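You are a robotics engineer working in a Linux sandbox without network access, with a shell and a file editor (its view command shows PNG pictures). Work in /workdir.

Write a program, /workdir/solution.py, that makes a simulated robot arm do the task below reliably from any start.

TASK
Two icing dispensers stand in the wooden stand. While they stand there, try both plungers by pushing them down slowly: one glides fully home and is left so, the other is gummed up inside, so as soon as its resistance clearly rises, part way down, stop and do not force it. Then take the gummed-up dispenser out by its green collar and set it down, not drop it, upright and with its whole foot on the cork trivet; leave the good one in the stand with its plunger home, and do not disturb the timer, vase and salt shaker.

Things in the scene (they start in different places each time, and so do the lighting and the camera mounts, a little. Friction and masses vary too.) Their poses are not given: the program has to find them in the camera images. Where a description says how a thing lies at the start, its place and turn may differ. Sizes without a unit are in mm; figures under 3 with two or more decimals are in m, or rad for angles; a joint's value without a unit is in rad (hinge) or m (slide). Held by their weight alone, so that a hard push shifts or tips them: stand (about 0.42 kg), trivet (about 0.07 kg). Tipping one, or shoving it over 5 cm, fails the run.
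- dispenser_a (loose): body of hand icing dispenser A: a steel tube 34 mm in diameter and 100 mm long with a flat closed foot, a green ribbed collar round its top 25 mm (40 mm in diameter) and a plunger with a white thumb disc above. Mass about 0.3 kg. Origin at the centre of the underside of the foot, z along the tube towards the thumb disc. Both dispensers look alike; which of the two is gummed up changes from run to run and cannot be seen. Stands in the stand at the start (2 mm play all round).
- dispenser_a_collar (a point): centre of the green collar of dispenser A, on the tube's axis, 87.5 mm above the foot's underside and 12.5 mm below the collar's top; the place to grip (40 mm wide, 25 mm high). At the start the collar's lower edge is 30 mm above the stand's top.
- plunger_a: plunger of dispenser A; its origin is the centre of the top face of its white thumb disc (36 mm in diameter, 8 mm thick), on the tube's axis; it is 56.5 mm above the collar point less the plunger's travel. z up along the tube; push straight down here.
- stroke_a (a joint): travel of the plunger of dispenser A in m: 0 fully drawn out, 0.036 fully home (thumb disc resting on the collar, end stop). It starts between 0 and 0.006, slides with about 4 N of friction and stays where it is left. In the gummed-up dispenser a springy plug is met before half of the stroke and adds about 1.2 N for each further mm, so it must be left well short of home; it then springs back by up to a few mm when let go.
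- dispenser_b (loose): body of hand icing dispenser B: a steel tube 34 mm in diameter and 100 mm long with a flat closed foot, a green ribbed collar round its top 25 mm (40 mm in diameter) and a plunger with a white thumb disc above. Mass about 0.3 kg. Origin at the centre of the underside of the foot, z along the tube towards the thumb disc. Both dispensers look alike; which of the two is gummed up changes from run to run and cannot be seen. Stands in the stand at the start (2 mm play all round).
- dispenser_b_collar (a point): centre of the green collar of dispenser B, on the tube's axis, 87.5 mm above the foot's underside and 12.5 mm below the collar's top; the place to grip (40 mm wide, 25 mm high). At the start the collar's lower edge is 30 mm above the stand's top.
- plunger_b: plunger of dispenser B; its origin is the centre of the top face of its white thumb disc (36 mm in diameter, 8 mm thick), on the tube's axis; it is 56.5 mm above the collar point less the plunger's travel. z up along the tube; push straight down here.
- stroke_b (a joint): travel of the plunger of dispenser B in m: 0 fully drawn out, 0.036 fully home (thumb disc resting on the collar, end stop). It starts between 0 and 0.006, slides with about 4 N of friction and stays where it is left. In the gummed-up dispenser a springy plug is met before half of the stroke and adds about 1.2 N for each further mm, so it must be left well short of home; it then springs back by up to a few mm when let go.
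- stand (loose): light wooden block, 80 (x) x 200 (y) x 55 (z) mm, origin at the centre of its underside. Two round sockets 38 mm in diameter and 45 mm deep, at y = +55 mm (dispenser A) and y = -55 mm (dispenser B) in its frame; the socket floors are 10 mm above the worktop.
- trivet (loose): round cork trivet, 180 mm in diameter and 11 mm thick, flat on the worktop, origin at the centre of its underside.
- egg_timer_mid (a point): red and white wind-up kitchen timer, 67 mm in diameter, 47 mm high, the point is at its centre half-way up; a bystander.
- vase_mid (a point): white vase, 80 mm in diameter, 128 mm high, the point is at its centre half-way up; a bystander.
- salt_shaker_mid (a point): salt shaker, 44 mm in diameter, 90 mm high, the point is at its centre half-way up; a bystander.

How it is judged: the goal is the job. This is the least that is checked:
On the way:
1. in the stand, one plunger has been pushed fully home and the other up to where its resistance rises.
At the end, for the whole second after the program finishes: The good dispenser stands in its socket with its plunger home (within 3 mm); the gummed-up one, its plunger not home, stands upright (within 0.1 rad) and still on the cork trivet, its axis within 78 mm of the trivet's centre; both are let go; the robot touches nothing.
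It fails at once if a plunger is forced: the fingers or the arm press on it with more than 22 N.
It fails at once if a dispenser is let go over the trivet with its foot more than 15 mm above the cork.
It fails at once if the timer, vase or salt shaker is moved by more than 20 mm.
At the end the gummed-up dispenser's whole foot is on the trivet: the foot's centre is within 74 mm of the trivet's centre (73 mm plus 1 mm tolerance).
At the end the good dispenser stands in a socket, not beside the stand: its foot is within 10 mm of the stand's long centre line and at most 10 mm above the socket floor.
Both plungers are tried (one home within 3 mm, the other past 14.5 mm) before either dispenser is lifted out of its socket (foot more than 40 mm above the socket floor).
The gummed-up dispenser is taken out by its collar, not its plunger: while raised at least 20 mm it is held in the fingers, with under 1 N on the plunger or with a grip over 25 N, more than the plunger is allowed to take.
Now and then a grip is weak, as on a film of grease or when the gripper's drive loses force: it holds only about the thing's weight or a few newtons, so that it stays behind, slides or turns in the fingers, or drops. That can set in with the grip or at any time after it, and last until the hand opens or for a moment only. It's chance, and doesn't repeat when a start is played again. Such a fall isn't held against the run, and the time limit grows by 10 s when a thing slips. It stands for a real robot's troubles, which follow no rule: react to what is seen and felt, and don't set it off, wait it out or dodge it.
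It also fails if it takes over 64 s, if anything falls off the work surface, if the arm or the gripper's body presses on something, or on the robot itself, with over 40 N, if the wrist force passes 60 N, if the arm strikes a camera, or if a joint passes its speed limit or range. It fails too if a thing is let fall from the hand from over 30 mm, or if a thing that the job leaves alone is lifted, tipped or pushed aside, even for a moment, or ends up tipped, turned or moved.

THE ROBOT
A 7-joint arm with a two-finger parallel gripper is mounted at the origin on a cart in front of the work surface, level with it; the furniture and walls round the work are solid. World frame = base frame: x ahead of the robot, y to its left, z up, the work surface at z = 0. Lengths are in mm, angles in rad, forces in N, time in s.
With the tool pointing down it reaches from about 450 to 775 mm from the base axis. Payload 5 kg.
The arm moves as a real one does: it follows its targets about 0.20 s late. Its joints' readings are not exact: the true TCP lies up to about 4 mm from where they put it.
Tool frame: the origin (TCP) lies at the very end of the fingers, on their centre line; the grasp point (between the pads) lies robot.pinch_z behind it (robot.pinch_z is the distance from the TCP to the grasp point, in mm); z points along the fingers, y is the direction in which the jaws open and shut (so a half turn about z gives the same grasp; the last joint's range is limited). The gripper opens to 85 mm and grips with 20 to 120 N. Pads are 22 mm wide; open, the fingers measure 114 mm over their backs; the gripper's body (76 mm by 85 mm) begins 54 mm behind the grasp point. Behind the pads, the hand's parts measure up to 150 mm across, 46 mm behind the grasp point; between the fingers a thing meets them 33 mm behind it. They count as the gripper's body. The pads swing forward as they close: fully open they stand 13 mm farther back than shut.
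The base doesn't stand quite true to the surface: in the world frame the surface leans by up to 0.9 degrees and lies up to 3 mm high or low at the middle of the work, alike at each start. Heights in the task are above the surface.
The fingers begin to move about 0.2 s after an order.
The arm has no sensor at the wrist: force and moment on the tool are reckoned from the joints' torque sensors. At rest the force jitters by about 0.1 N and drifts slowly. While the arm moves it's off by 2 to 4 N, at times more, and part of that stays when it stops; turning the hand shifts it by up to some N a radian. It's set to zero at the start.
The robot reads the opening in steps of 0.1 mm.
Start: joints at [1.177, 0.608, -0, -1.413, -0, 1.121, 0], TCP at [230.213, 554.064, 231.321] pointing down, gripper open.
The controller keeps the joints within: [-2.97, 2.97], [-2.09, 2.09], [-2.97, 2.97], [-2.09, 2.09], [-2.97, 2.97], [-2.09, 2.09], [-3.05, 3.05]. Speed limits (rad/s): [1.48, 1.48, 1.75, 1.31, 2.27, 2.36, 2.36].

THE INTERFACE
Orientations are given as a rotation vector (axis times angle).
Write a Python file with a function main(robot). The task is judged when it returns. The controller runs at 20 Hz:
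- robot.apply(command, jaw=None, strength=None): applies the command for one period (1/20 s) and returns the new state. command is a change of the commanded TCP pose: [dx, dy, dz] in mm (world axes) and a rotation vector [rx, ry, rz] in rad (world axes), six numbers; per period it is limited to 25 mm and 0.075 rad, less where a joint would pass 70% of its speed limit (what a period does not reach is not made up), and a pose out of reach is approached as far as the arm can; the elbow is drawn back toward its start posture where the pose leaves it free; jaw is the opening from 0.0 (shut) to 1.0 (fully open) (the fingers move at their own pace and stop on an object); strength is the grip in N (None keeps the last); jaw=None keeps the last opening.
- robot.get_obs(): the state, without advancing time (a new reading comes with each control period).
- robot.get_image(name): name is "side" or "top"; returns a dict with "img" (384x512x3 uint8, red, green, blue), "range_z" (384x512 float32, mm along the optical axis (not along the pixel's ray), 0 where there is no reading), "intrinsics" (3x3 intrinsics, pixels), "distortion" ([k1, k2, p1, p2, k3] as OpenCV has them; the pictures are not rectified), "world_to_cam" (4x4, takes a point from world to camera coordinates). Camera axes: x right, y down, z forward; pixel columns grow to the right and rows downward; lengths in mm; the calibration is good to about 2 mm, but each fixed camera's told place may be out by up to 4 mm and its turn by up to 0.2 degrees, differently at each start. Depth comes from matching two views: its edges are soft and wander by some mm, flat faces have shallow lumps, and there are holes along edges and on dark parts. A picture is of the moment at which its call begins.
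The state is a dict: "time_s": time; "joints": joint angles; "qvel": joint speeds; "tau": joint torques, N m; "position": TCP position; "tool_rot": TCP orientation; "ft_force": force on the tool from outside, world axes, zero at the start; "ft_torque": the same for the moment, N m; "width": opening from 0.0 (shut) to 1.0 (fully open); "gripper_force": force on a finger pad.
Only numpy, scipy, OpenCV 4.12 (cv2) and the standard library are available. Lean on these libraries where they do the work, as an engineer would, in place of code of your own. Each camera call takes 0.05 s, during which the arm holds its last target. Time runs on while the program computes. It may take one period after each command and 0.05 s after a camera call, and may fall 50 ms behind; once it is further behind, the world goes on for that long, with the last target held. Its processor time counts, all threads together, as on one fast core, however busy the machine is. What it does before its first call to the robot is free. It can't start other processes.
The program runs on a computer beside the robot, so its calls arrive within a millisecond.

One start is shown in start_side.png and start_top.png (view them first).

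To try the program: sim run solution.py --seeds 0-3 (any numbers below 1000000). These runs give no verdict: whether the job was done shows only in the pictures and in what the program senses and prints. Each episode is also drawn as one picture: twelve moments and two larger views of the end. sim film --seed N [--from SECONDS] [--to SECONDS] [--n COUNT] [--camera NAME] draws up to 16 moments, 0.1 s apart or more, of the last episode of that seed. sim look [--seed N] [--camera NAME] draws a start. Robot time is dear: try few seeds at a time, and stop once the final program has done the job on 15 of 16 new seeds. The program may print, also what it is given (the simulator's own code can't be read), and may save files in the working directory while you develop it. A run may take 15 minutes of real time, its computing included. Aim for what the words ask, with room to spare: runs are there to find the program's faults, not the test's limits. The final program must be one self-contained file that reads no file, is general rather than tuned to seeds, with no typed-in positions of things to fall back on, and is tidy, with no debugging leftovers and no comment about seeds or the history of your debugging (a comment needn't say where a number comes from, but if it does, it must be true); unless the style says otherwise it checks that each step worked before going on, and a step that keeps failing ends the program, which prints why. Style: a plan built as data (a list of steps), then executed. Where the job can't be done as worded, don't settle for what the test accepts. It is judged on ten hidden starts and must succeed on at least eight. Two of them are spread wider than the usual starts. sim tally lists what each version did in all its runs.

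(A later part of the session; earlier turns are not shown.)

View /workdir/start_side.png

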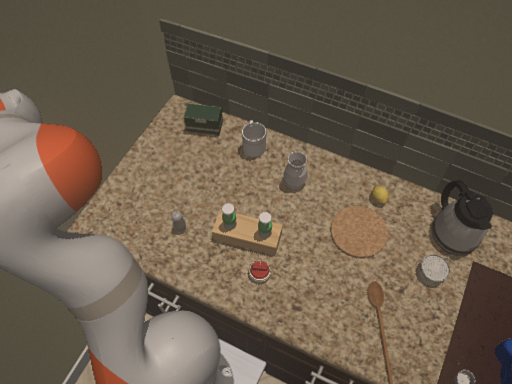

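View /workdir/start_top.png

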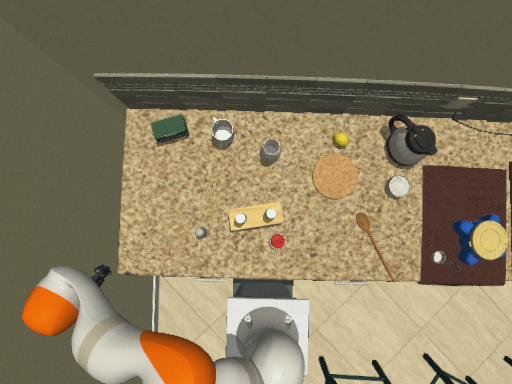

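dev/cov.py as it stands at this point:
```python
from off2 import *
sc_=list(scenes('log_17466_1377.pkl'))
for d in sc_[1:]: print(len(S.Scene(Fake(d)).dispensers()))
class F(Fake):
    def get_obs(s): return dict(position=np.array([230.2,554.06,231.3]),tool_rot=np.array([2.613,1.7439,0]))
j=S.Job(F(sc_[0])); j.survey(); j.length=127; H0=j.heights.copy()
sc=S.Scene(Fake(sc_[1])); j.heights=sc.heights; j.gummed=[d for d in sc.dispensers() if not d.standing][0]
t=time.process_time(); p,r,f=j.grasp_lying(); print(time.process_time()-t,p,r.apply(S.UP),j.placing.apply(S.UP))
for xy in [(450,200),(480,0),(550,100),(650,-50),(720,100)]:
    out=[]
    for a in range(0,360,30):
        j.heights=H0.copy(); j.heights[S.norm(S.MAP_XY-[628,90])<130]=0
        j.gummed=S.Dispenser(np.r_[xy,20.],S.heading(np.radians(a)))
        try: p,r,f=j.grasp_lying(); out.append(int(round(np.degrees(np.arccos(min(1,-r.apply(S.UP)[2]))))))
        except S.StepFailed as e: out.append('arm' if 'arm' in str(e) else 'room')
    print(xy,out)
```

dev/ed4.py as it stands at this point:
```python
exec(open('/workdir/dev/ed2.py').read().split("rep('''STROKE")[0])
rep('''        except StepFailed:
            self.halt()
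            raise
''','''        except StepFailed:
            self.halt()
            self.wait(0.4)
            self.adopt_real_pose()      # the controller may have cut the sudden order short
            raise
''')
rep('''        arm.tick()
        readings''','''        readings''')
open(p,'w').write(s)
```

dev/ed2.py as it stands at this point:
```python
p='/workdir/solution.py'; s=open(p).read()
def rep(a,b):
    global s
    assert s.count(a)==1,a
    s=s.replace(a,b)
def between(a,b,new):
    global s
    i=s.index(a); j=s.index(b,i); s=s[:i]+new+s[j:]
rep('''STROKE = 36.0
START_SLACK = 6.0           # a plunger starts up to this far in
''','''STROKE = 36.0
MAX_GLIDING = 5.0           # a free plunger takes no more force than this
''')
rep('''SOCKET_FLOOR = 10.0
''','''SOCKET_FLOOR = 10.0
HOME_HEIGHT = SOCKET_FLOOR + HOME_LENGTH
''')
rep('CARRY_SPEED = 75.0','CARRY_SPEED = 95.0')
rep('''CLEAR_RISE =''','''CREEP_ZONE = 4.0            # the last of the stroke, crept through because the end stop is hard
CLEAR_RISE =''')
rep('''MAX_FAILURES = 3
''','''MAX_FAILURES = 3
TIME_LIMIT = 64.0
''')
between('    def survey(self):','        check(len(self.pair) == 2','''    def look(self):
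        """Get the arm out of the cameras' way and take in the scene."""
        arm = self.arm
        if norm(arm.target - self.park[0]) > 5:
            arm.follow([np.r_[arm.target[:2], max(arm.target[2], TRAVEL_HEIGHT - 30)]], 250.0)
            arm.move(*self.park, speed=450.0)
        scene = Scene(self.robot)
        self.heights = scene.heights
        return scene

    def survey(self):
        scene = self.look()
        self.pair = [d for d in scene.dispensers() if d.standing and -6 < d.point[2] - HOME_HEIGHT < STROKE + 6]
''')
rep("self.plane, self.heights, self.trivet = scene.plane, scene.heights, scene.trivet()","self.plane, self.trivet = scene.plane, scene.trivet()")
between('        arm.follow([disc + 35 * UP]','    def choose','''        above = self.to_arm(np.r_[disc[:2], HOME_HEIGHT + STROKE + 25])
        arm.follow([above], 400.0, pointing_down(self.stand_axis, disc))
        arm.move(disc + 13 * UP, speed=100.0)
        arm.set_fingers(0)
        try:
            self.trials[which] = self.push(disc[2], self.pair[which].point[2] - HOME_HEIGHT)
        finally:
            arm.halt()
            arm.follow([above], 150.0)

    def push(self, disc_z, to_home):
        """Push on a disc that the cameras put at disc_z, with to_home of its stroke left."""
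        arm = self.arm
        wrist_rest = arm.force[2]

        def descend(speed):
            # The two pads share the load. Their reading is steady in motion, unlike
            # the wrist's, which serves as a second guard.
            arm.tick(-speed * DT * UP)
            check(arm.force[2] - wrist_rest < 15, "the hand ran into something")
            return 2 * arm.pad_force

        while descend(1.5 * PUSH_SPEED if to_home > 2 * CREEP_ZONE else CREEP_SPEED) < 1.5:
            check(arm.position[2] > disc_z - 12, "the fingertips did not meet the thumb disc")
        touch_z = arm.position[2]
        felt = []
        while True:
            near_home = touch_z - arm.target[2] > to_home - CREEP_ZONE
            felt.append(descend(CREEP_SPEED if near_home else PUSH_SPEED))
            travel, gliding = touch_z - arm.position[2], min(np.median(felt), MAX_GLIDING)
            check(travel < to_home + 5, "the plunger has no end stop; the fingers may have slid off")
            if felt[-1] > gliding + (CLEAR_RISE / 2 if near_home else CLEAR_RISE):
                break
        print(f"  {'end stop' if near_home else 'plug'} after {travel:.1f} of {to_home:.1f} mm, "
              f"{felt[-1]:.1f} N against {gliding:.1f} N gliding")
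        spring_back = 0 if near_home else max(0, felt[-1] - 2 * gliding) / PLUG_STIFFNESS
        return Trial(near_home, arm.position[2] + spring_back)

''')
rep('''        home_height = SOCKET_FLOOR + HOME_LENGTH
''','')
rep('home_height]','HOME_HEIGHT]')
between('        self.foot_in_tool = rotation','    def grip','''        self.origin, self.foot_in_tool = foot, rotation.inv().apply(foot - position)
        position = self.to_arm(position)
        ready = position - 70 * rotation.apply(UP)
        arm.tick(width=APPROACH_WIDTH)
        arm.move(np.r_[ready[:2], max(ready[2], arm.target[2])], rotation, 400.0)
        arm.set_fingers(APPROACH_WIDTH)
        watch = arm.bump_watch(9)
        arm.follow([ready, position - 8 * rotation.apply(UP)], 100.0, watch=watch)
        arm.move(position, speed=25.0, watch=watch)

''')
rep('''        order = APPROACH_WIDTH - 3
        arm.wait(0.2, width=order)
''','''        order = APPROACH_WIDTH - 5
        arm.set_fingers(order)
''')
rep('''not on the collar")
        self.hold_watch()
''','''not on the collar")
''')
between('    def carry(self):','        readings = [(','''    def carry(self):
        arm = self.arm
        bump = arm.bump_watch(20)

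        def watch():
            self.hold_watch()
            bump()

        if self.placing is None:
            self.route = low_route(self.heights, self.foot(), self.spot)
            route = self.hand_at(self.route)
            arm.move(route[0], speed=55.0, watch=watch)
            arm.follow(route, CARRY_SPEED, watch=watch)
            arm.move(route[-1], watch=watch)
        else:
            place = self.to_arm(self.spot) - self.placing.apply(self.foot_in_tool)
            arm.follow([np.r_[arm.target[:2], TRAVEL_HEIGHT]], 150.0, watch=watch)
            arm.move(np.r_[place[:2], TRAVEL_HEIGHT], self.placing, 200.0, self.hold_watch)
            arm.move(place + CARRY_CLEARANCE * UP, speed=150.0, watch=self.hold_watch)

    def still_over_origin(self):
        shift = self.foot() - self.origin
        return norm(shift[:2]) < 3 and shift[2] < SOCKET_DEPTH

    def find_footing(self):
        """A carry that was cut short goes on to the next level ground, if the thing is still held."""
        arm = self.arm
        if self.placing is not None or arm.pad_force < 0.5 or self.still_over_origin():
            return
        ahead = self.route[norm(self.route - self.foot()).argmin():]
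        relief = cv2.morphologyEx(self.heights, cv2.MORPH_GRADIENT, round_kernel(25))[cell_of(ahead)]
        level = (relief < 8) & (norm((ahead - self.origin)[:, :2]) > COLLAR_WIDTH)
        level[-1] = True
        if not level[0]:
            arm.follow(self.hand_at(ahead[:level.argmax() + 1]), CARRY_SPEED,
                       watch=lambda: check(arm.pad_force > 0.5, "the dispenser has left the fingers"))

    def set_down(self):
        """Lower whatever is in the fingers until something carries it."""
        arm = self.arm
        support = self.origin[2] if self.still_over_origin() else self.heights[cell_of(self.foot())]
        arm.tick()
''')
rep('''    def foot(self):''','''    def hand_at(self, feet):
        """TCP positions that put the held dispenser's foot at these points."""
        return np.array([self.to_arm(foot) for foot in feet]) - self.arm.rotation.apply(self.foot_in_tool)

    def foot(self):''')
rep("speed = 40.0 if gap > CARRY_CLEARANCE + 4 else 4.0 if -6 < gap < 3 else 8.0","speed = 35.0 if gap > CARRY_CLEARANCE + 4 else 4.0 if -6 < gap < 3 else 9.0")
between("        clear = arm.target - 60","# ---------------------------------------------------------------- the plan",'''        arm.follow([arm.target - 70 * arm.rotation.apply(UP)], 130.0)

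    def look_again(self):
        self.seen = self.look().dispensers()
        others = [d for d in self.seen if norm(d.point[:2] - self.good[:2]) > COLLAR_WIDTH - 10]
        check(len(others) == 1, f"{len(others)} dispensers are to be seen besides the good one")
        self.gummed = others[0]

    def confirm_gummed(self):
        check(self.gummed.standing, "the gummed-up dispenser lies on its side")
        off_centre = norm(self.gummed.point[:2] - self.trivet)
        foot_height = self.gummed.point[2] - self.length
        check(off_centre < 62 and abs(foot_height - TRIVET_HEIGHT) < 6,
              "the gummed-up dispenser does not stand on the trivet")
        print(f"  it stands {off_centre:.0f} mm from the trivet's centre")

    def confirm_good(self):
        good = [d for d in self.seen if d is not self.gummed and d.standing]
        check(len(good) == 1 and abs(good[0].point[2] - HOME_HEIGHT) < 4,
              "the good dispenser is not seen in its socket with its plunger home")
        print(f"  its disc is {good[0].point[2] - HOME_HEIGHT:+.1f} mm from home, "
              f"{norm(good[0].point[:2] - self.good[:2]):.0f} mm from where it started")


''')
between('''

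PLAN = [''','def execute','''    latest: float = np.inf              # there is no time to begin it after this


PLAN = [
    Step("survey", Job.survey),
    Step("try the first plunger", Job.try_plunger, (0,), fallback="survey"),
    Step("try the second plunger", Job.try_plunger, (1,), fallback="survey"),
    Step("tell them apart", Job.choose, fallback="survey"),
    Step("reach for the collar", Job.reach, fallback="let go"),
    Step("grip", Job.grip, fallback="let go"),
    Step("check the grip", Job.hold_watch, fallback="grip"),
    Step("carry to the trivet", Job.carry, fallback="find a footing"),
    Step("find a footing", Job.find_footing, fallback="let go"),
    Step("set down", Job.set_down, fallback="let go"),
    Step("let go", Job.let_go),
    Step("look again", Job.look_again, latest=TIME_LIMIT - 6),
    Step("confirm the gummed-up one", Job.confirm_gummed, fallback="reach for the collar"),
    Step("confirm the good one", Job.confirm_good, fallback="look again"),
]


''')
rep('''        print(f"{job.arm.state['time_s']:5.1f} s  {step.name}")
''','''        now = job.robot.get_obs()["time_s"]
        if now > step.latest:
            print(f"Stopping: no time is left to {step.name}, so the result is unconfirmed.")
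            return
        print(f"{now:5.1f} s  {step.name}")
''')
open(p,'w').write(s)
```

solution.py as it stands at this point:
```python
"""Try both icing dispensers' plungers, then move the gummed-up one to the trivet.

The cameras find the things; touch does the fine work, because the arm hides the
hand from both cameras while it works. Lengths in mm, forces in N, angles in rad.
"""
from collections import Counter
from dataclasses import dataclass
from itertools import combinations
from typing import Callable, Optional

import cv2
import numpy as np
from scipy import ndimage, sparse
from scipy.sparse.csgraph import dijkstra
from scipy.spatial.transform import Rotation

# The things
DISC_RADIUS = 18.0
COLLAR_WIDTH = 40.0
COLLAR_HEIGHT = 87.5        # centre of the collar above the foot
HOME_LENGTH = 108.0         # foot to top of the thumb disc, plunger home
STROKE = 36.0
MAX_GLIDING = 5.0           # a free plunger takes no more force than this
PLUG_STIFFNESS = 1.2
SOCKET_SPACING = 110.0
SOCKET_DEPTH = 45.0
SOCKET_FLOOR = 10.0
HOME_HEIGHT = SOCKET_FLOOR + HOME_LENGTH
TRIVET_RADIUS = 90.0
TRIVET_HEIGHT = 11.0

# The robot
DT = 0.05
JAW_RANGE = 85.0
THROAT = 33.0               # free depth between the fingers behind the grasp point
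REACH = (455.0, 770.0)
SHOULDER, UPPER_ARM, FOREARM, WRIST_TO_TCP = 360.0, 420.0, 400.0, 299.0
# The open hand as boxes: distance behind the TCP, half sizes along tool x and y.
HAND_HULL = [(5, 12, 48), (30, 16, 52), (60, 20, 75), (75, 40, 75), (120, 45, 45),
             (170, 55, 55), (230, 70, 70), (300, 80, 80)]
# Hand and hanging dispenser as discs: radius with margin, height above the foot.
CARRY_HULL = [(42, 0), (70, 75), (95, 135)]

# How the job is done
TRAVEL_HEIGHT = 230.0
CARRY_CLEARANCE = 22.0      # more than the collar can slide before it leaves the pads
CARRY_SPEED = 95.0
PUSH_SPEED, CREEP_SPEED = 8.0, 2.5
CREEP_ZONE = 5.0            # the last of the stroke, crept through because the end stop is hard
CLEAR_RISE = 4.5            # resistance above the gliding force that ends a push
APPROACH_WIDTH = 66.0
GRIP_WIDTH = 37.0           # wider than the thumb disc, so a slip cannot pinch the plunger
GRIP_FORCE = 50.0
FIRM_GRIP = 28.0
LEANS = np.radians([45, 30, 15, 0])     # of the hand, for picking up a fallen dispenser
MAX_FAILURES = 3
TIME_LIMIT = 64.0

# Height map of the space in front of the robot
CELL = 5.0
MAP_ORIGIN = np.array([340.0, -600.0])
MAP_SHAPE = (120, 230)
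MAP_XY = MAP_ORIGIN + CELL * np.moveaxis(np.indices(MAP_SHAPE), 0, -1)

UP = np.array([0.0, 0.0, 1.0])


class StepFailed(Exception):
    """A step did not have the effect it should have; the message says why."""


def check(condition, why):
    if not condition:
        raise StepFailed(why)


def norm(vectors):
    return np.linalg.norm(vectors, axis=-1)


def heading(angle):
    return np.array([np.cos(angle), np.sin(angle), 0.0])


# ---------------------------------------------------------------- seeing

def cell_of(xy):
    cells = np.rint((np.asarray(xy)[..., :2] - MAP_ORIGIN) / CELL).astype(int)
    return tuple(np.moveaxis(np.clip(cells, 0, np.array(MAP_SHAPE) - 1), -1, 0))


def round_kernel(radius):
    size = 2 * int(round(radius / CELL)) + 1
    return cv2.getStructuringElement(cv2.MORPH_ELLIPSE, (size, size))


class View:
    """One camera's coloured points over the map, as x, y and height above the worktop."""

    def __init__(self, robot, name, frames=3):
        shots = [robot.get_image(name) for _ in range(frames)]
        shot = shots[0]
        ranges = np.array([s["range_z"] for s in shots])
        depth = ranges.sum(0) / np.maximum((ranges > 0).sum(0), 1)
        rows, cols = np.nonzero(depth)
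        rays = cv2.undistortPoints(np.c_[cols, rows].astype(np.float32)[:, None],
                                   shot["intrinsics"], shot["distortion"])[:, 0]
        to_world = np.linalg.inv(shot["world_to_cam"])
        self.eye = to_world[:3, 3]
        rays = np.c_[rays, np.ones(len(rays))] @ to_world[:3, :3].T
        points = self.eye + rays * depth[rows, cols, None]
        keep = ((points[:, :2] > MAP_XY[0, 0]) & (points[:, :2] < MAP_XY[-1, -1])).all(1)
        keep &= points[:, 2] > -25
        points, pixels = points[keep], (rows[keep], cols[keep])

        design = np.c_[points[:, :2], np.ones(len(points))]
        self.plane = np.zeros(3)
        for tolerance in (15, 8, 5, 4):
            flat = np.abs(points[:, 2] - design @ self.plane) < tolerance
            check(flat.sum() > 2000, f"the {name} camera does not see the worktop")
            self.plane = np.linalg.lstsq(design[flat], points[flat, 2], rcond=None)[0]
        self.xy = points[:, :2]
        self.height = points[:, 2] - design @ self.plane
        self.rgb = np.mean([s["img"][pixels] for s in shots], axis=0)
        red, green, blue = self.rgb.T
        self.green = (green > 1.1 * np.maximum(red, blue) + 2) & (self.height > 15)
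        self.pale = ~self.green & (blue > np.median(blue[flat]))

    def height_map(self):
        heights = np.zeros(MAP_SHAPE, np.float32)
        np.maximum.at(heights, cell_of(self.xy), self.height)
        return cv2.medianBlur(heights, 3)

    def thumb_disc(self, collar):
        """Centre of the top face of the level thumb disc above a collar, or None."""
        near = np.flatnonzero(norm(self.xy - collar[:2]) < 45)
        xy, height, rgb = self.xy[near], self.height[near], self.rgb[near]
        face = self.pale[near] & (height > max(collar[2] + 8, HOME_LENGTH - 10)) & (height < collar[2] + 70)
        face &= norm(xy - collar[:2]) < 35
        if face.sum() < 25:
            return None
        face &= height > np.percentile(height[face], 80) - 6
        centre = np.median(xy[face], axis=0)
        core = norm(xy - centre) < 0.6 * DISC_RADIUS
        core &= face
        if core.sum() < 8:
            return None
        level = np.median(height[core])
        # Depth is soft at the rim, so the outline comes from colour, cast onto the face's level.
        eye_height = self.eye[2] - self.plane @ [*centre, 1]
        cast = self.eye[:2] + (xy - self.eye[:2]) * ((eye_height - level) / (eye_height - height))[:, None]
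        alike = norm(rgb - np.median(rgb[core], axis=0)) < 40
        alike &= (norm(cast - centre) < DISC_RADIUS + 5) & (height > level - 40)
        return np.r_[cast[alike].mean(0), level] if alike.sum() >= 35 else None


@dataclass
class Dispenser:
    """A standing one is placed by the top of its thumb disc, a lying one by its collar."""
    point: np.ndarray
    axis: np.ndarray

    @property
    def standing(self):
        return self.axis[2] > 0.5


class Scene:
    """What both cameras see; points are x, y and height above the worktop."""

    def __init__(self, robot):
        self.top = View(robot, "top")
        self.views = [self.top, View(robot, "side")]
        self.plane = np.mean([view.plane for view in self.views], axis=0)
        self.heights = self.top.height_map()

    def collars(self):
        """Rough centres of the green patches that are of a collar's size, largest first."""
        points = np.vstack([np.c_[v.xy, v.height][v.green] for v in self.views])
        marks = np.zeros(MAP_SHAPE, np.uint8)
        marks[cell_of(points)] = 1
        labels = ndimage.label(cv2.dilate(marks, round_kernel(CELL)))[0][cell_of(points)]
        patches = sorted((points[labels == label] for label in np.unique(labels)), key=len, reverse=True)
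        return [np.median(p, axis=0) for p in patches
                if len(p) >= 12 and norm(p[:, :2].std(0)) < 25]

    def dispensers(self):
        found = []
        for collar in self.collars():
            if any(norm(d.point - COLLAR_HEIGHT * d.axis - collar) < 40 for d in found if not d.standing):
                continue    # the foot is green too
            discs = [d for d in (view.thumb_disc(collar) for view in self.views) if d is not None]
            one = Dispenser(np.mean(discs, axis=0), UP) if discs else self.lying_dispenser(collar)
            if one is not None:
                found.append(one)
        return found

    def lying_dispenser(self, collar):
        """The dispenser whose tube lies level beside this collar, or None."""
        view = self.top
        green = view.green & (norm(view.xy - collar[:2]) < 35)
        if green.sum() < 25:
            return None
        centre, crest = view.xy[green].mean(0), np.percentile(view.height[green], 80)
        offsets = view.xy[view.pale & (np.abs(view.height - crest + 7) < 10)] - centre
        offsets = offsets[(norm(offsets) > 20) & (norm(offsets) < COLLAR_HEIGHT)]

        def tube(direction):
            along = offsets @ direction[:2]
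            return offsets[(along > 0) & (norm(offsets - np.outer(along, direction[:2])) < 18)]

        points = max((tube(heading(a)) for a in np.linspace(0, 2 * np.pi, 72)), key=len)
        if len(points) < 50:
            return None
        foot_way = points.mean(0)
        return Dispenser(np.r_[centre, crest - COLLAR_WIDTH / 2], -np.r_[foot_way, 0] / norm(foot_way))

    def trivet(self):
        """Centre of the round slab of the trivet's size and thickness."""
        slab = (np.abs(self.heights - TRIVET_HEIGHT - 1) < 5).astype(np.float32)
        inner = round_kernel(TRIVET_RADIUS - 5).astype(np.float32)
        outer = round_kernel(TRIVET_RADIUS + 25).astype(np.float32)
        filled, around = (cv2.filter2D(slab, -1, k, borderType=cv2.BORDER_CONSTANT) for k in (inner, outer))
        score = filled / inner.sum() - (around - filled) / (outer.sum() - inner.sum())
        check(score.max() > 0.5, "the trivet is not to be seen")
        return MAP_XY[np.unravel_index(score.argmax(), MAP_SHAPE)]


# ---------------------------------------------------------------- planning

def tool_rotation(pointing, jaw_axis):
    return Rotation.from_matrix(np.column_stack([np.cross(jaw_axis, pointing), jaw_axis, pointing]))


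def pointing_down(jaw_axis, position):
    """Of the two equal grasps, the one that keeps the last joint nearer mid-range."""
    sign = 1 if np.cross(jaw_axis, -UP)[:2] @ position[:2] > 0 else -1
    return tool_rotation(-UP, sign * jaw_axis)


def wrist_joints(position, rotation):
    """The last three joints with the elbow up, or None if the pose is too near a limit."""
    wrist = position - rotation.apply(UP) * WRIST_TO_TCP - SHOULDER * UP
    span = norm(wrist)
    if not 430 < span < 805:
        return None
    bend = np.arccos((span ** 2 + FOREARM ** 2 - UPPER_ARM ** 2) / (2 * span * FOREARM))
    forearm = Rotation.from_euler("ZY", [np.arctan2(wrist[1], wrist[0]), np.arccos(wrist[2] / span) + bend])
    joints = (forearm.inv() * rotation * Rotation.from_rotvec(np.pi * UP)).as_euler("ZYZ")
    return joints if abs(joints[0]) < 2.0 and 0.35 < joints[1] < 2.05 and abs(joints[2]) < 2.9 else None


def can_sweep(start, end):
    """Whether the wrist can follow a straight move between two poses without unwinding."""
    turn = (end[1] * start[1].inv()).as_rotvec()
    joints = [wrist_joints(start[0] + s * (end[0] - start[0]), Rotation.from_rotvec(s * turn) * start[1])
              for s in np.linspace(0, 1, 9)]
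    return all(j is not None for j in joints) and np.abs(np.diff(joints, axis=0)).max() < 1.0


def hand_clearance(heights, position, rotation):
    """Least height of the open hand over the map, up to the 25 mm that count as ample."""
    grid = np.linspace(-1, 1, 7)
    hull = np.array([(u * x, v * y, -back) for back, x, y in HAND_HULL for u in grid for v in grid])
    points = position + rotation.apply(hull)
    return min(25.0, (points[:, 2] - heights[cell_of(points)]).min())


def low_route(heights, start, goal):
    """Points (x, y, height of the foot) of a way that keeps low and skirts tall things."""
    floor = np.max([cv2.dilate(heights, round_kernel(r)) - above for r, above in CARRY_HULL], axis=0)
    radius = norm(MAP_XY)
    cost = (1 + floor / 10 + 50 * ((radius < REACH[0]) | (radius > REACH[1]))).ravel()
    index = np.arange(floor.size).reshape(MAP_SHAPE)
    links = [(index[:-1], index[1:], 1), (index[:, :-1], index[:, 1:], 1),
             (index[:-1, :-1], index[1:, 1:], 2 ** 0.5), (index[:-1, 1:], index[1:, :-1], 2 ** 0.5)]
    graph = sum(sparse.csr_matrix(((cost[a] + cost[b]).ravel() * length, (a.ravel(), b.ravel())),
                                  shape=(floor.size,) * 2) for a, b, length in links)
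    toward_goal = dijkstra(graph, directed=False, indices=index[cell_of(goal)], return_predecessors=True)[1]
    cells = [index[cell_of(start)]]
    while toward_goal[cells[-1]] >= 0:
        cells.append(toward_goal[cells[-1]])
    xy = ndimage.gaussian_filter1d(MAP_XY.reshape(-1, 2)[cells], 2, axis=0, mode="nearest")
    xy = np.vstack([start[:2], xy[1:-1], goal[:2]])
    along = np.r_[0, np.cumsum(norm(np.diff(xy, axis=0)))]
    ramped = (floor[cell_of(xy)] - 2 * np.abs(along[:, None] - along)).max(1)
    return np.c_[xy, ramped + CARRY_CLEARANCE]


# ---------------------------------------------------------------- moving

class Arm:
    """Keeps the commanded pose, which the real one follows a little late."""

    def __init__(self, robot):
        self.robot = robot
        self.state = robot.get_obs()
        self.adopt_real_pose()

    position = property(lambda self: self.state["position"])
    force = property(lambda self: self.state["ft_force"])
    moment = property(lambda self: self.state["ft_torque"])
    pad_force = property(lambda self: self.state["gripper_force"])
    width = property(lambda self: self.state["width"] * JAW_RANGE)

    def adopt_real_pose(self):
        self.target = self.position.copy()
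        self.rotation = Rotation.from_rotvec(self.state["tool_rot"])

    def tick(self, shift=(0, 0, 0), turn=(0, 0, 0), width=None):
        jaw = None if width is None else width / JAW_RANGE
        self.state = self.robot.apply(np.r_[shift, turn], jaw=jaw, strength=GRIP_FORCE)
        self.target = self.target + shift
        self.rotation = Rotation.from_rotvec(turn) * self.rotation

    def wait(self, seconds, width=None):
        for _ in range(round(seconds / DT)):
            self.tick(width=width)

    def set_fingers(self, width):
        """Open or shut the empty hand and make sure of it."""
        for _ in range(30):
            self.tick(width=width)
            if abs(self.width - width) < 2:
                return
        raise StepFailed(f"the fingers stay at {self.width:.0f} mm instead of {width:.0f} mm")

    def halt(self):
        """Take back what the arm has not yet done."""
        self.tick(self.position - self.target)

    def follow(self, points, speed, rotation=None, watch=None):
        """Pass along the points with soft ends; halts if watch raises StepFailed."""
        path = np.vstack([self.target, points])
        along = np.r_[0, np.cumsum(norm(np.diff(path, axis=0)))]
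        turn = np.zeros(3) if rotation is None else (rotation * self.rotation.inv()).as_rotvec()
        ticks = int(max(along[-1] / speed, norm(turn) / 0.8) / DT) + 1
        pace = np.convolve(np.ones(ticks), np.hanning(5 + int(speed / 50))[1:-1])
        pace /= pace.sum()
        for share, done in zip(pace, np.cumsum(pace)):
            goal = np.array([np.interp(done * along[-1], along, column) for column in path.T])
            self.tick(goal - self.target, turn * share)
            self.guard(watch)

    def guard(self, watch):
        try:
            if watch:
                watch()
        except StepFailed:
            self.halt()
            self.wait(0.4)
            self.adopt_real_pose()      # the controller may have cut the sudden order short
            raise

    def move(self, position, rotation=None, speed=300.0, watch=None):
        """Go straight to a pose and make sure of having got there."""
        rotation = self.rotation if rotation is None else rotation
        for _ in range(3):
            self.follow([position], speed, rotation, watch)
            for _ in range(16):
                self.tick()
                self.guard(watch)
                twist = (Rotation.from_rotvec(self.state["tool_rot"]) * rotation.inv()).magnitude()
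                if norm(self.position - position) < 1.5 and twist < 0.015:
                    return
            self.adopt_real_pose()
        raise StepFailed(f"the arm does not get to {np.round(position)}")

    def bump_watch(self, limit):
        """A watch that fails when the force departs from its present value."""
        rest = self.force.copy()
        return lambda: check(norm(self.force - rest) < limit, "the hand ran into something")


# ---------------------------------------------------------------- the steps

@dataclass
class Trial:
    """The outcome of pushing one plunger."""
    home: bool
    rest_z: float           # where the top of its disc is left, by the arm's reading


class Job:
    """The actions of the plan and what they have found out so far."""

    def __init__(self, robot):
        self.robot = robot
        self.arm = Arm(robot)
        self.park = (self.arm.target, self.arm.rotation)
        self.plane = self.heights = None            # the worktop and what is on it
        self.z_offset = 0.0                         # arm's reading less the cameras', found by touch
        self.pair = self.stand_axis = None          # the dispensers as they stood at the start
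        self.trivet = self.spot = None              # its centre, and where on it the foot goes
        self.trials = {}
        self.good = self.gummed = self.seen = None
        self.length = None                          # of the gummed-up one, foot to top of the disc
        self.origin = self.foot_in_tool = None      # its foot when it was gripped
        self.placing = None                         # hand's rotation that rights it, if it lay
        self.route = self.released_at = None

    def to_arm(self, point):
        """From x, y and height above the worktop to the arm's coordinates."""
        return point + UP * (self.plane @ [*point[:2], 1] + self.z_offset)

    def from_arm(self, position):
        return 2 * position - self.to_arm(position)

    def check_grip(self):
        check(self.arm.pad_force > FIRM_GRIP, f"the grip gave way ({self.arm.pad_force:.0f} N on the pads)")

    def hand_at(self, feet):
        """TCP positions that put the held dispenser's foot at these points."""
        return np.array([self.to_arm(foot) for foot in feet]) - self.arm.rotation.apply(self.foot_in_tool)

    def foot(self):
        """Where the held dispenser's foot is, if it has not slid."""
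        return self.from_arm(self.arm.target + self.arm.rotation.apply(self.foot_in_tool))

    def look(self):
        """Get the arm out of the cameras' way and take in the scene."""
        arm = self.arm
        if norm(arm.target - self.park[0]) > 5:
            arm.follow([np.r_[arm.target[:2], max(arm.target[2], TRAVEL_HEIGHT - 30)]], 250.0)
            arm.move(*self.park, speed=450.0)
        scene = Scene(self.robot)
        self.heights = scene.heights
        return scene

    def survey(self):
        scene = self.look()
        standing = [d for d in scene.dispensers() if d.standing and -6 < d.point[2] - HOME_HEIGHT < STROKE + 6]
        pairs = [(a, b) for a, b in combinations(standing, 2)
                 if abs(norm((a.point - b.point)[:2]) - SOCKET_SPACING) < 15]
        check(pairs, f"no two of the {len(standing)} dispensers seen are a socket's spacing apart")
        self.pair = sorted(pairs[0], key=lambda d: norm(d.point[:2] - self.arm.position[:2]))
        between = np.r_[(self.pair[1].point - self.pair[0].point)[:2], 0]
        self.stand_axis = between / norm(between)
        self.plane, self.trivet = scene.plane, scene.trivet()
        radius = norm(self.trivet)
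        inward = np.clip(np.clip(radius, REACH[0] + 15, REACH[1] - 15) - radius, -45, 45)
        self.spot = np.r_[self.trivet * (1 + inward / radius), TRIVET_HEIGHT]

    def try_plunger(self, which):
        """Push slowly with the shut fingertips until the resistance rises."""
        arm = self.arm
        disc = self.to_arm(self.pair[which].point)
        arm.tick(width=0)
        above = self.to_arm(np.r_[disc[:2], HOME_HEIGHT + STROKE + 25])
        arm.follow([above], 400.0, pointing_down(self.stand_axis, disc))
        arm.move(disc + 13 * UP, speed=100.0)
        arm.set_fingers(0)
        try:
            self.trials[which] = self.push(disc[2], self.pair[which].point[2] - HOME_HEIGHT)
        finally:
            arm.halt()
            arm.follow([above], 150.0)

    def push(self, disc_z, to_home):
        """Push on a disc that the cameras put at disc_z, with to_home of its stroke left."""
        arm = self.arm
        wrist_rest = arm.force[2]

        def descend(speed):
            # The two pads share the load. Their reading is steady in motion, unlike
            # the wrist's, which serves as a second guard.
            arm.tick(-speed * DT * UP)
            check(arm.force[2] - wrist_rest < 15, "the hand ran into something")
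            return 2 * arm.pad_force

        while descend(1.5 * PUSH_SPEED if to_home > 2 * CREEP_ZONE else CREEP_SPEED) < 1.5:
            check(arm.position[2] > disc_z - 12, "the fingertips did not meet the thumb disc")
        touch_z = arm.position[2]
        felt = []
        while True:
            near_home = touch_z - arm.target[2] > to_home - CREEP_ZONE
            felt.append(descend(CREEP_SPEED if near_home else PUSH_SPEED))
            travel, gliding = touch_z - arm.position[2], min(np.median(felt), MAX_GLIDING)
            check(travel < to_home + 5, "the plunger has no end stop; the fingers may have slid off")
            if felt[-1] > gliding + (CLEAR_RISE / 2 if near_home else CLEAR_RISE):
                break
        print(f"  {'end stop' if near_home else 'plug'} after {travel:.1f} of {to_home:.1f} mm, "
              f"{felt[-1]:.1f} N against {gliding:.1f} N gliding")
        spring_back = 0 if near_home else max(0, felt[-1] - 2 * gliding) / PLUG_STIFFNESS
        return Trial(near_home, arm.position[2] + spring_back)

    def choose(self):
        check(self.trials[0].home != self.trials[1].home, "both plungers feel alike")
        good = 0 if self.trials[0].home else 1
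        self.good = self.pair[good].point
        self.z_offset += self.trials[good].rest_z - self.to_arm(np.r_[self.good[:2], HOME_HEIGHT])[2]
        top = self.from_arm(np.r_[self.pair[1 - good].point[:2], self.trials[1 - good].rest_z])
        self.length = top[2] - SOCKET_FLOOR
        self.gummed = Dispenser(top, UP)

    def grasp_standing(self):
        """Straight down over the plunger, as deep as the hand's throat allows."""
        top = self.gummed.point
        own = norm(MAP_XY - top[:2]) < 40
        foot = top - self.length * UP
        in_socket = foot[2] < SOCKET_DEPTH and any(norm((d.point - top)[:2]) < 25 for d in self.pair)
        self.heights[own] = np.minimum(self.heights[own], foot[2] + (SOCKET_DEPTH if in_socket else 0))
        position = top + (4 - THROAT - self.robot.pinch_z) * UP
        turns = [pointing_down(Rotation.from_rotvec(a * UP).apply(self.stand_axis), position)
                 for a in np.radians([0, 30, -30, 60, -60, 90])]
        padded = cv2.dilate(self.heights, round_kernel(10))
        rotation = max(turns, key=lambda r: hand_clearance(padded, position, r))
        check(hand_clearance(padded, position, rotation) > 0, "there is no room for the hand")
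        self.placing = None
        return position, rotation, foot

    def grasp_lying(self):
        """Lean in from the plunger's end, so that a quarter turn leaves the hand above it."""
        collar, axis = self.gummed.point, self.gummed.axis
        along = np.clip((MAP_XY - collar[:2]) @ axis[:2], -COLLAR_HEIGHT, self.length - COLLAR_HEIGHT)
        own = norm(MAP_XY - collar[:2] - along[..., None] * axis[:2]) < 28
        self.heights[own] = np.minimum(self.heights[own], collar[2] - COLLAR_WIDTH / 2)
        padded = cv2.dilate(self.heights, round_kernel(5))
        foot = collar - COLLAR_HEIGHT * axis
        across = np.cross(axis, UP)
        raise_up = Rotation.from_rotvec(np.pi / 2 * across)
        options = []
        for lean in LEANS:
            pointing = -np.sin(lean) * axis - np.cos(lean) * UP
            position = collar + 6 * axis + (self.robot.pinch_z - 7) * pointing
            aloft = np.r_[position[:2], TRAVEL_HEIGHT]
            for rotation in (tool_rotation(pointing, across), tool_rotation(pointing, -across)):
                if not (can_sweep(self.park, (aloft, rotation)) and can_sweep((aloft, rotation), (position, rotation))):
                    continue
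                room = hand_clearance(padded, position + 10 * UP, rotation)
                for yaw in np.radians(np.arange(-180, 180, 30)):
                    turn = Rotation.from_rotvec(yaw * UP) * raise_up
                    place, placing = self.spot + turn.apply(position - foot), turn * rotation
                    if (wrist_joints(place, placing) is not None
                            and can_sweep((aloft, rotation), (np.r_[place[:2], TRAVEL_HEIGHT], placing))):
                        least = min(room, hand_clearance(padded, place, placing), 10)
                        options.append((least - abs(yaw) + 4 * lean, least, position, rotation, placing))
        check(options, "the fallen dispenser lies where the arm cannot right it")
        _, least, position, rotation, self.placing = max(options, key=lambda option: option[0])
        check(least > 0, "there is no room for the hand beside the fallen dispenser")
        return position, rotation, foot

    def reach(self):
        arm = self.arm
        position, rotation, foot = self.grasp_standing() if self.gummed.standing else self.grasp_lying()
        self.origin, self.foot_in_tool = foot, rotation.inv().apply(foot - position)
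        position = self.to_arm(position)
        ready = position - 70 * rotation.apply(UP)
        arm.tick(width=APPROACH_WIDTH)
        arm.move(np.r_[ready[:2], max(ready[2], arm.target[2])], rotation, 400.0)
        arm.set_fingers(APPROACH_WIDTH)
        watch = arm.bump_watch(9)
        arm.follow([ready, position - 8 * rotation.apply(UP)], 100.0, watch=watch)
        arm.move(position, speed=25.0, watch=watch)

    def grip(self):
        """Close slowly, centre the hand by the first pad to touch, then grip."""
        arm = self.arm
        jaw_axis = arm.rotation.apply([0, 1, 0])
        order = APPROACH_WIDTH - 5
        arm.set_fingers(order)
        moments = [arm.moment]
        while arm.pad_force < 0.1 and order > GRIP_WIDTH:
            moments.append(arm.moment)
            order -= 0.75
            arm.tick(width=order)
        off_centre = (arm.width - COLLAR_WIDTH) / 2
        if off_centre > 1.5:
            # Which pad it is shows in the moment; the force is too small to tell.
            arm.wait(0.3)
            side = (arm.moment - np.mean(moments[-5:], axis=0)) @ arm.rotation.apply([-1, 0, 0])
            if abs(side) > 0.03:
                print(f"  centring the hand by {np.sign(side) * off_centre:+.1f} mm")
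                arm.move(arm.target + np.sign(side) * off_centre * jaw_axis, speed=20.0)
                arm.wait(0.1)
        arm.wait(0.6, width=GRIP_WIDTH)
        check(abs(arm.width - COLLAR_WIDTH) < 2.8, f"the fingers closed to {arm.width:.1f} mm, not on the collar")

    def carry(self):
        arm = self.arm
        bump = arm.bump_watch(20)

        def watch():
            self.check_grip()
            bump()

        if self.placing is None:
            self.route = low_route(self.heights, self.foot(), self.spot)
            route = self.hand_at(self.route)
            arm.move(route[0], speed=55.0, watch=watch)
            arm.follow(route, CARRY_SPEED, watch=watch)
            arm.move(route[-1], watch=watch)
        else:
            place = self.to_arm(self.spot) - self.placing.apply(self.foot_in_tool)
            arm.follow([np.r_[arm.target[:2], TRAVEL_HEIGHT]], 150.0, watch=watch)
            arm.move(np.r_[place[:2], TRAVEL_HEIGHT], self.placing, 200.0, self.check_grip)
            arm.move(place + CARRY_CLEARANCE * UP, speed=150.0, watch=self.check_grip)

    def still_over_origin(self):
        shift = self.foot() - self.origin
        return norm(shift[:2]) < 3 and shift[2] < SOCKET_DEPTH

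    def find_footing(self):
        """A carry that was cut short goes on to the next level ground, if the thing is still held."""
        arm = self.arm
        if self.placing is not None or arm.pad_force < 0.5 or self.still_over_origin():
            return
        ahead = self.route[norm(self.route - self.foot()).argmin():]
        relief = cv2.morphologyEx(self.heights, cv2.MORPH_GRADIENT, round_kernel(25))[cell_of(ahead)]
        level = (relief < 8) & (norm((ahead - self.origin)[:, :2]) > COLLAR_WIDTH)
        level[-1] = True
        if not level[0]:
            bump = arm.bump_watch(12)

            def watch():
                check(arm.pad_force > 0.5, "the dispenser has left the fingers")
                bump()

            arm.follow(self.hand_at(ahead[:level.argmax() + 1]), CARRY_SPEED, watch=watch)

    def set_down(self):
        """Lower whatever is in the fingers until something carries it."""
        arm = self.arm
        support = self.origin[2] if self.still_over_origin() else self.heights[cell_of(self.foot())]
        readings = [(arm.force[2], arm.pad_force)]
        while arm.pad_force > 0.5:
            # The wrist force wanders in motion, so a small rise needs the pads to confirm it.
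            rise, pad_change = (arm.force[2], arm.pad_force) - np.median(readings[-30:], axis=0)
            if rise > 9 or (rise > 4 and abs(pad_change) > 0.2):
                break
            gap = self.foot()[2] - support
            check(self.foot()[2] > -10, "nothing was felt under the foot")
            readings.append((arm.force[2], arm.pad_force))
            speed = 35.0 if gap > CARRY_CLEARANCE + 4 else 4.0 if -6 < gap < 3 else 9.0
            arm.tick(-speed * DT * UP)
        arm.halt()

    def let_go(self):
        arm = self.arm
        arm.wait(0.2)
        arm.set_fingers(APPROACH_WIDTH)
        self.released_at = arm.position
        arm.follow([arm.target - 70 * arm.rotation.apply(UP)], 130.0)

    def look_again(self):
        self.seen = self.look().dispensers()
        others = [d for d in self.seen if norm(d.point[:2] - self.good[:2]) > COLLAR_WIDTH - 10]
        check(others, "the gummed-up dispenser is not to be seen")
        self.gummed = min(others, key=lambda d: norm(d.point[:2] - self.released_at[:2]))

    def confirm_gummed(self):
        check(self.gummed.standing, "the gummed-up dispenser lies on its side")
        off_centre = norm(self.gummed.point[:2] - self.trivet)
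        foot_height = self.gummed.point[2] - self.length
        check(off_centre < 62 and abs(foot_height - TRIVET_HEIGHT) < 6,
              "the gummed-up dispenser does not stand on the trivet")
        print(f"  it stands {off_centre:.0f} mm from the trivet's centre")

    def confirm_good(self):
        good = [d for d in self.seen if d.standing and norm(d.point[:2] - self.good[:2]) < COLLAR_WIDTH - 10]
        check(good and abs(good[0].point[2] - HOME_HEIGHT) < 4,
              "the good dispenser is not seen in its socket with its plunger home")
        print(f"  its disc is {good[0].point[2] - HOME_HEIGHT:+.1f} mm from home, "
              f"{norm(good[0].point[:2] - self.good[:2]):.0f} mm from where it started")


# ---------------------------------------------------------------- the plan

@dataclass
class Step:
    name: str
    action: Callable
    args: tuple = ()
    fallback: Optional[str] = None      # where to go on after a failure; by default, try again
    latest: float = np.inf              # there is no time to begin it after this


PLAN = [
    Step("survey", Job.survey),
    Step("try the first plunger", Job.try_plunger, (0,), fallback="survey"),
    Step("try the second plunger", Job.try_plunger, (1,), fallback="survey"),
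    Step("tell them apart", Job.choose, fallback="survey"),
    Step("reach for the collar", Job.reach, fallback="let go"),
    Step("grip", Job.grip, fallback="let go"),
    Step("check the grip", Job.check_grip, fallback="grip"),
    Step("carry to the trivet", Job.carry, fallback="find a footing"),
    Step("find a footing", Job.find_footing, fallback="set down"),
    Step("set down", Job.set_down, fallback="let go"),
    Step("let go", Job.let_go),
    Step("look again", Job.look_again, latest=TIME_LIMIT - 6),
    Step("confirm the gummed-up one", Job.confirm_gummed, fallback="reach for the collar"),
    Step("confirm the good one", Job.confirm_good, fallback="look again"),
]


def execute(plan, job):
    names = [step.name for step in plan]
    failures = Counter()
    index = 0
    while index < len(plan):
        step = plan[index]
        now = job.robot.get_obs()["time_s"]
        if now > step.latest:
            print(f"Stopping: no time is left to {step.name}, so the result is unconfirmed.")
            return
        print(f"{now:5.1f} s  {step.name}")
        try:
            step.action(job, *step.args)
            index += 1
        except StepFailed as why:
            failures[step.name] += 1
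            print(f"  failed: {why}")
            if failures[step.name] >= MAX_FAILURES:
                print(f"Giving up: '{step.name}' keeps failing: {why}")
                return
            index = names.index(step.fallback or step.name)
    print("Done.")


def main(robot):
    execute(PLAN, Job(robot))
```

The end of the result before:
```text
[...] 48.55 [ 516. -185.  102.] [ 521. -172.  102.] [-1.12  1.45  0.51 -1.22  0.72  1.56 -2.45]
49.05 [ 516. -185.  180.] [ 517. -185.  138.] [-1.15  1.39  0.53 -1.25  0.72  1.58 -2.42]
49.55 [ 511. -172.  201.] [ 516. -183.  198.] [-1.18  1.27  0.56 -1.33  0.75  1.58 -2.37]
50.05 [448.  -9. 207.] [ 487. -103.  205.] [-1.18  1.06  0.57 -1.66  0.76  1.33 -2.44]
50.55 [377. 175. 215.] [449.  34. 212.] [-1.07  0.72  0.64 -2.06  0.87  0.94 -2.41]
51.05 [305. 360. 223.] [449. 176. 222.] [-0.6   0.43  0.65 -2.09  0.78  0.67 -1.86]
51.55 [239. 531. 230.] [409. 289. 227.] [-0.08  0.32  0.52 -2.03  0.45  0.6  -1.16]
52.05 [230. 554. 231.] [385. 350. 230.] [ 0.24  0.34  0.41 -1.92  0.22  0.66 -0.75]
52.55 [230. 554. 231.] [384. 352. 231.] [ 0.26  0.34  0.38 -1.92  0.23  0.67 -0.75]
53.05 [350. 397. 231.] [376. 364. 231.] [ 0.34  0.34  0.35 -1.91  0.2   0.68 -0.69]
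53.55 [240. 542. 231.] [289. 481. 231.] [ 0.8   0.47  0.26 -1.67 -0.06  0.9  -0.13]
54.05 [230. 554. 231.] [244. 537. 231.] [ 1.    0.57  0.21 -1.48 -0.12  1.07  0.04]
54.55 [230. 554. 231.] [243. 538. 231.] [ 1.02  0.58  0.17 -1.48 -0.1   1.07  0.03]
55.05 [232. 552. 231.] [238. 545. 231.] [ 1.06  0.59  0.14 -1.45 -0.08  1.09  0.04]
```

```bash
cd /workdir; cat > dev/ed7.py <<'E'
exec(open('/workdir/dev/ed2.py').read().split("rep('''STROKE")[0])
between('def can_sweep','def hand_clearance','''def arc(start, end):
    """Points of a swing round the base; a straight line would pass too near it."""
    ends = [(norm(p[:2]), np.arctan2(p[1], p[0]), p[2]) for p in (start, end)]
    return np.array([radius * heading(angle) + z * UP for radius, angle, z in np.linspace(*ends, 17)])


def can_swing(*poses):
    """Whether the wrist can follow swings through these poses without unwinding."""
    for (start, first), (end, last) in zip(poses, poses[1:]):
        turn = (last * first.inv()).as_rotvec()
        joints = [wrist_joints(point, Rotation.from_rotvec(share * turn) * first)
                  for point, share in zip(arc(start, end)[::2], np.linspace(0, 1, 9))]
        if any(j is None for j in joints) or np.abs(np.diff(joints, axis=0)).max() > 1.0:
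            return False
    return True


''')
rep('''                if not (can_sweep(self.park, (aloft, rotation)) and can_sweep((aloft, rotation), (position, rotation))):
''','''                if not can_swing(self.park, (aloft, rotation), (position, rotation)):
''')
rep('''                    if (wrist_joints(place, placing) is not None
                            and can_sweep((aloft, rotation), (np.r_[place[:2], TRAVEL_HEIGHT], placing))):
''','''                    over = (np.r_[place[:2], TRAVEL_HEIGHT], placing)
                    if wrist_joints(place, placing) is not None and can_swing((aloft, rotation), over, self.park):
''')
rep('''        """Go straight to a pose and make sure of having got there."""''','''        """Go to a pose and make sure of having got there."""''')
rep("self.follow([position], speed, rotation, watch)","self.follow(arc(self.target, position), speed, rotation, watch)")
rep("arm.follow([above], 400.0, pointing_down","arm.follow(arc(arm.target, above), 400.0, pointing_down")
rep("# a free plunger takes no more force than this","# cap on what is taken for a plunger's free gliding force")
rep('''because the arm hides the
hand from both cameras while it works.''','''because the arm often hides the
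hand from both cameras while it works.''')
open(p,'w').write(s)
E
python3 dev/ed7.py; cd dev; OPENBLAS_NUM_THREADS=1 python3 cov.py | tail -6; cd ..; sim run solution.py --seeds 100-103 | grep -v '^ *[0-9.]* s  \(survey\|tell\|try\|check\|find\|set\|let\|reach\|look\|confirm the gum\)'
```

```text
0.04670915900000017 [483.6 179.7   7.5] [ 0.  0. -1.] [ 0.3  0.9 -0. ]
(450, 200) [45, 45, 45, 45, 30, 15, 0, 0, 0, 45, 45, 45]
(480, 0) [45, 45, 'room', 'room', 'room', 'room', 0, 0, 'room', 'room', 'room', 45]
(550, 100) [30, 30, 45, 45, 45, 30, 0, 0, 45, 45, 45, 45]
(650, -50) [0, 'room', 'room', 'room', 'room', 15, 15, 45, 'room', 'room', 'room', 'room']
(720, 100) [0, 0, 15, 15, 0, 45, 15, 15, 30, 30, 15, 0]
seed 100: ran (38.3 s)
  peaks (forces smoothed over 0.04 s; joint_speed as a share of its limit): {'wrist_N': 8.75, 'joint_speed': 0.54}
  printed:
      end stop after 31.1 of 31.2 mm, 7.2 N against 3.6 N gliding
      plug after 14.1 of 32.2 mm, 8.5 N against 3.6 N gliding
     18.4 s  grip
      centring the hand by -3.4 mm
     21.2 s  carry to the trivet
      it stands 3 mm from the trivet's centre
     37.0 s  confirm the good one
      its disc is +0.6 mm from home, 1 mm from where it started
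    Done.
seed 101: ran (36.4 s, 0.05 s of it while the program computed)
  peaks (forces smoothed over 0.04 s; joint_speed as a share of its limit): {'wrist_N': 12.24, 'joint_speed': 0.44}
  printed:
      end stop after 30.9 of 29.5 mm, 7.4 N against 3.6 N gliding
      plug after 14.2 of 30.7 mm, 8.5 N against 3.6 N gliding
     18.6 s  grip
     21.1 s  carry to the trivet
      it stands 1 mm from the trivet's centre
     35.1 s  confirm the good one
      its disc is -0.8 mm from home, 0 mm from where it started
    Done.
seed 102: ran (50.85 s, 0.05 s of it while the program computed)
  peaks (forces smoothed over 0.04 s; joint_speed as a share of its limit): {'wrist_N': 22.07, 'joint_speed': 0.44}
  printed:
      end stop after 32.4 of 32.7 mm, 8.3 N against 3.6 N gliding
      plug after 17.1 of 33.4 mm, 8.4 N against 3.6 N gliding
     18.4 s  grip
     20.8 s  carry to the trivet
      failed: the grip gave way (21 N on the pads)
      failed: the gummed-up dispenser does not stand on the trivet
     31.1 s  grip
     33.5 s  carry to the trivet
      it stands 2 mm from the trivet's centre
     49.5 s  confirm the good one
      its disc is +1.2 mm from home, 1 mm from where it started
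    Done.
seed 103: ran (36.98 s, 0.08 s of it while the program computed)
  peaks (forces smoothed over 0.04 s; joint_speed as a share of its limit): {'wrist_N': 11.17, 'joint_speed': 0.46}
  printed:
      end stop after 33.1 of 33.9 mm, 6.2 N against 3.6 N gliding
      plug after 17.0 of 34.7 mm, 8.3 N against 3.6 N gliding
     17.6 s  grip
      centring the hand by +8.6 mm
     19.9 s  carry to the trivet
      it stands 9 mm from the trivet's centre
     35.7 s  confirm the good one
      its disc is +0.5 mm from home, 0 mm from where it started
    Done.
seed 100 drawn, picture: /workdir/pics/film_32_100.png
seed 101 drawn, picture: /workdir/pics/film_32_101.png
seed 102 drawn, picture: /workdir/pics/film_32_102.png
seed 103 drawn, picture: /workdir/pics/film_32_103.png
4 run
```

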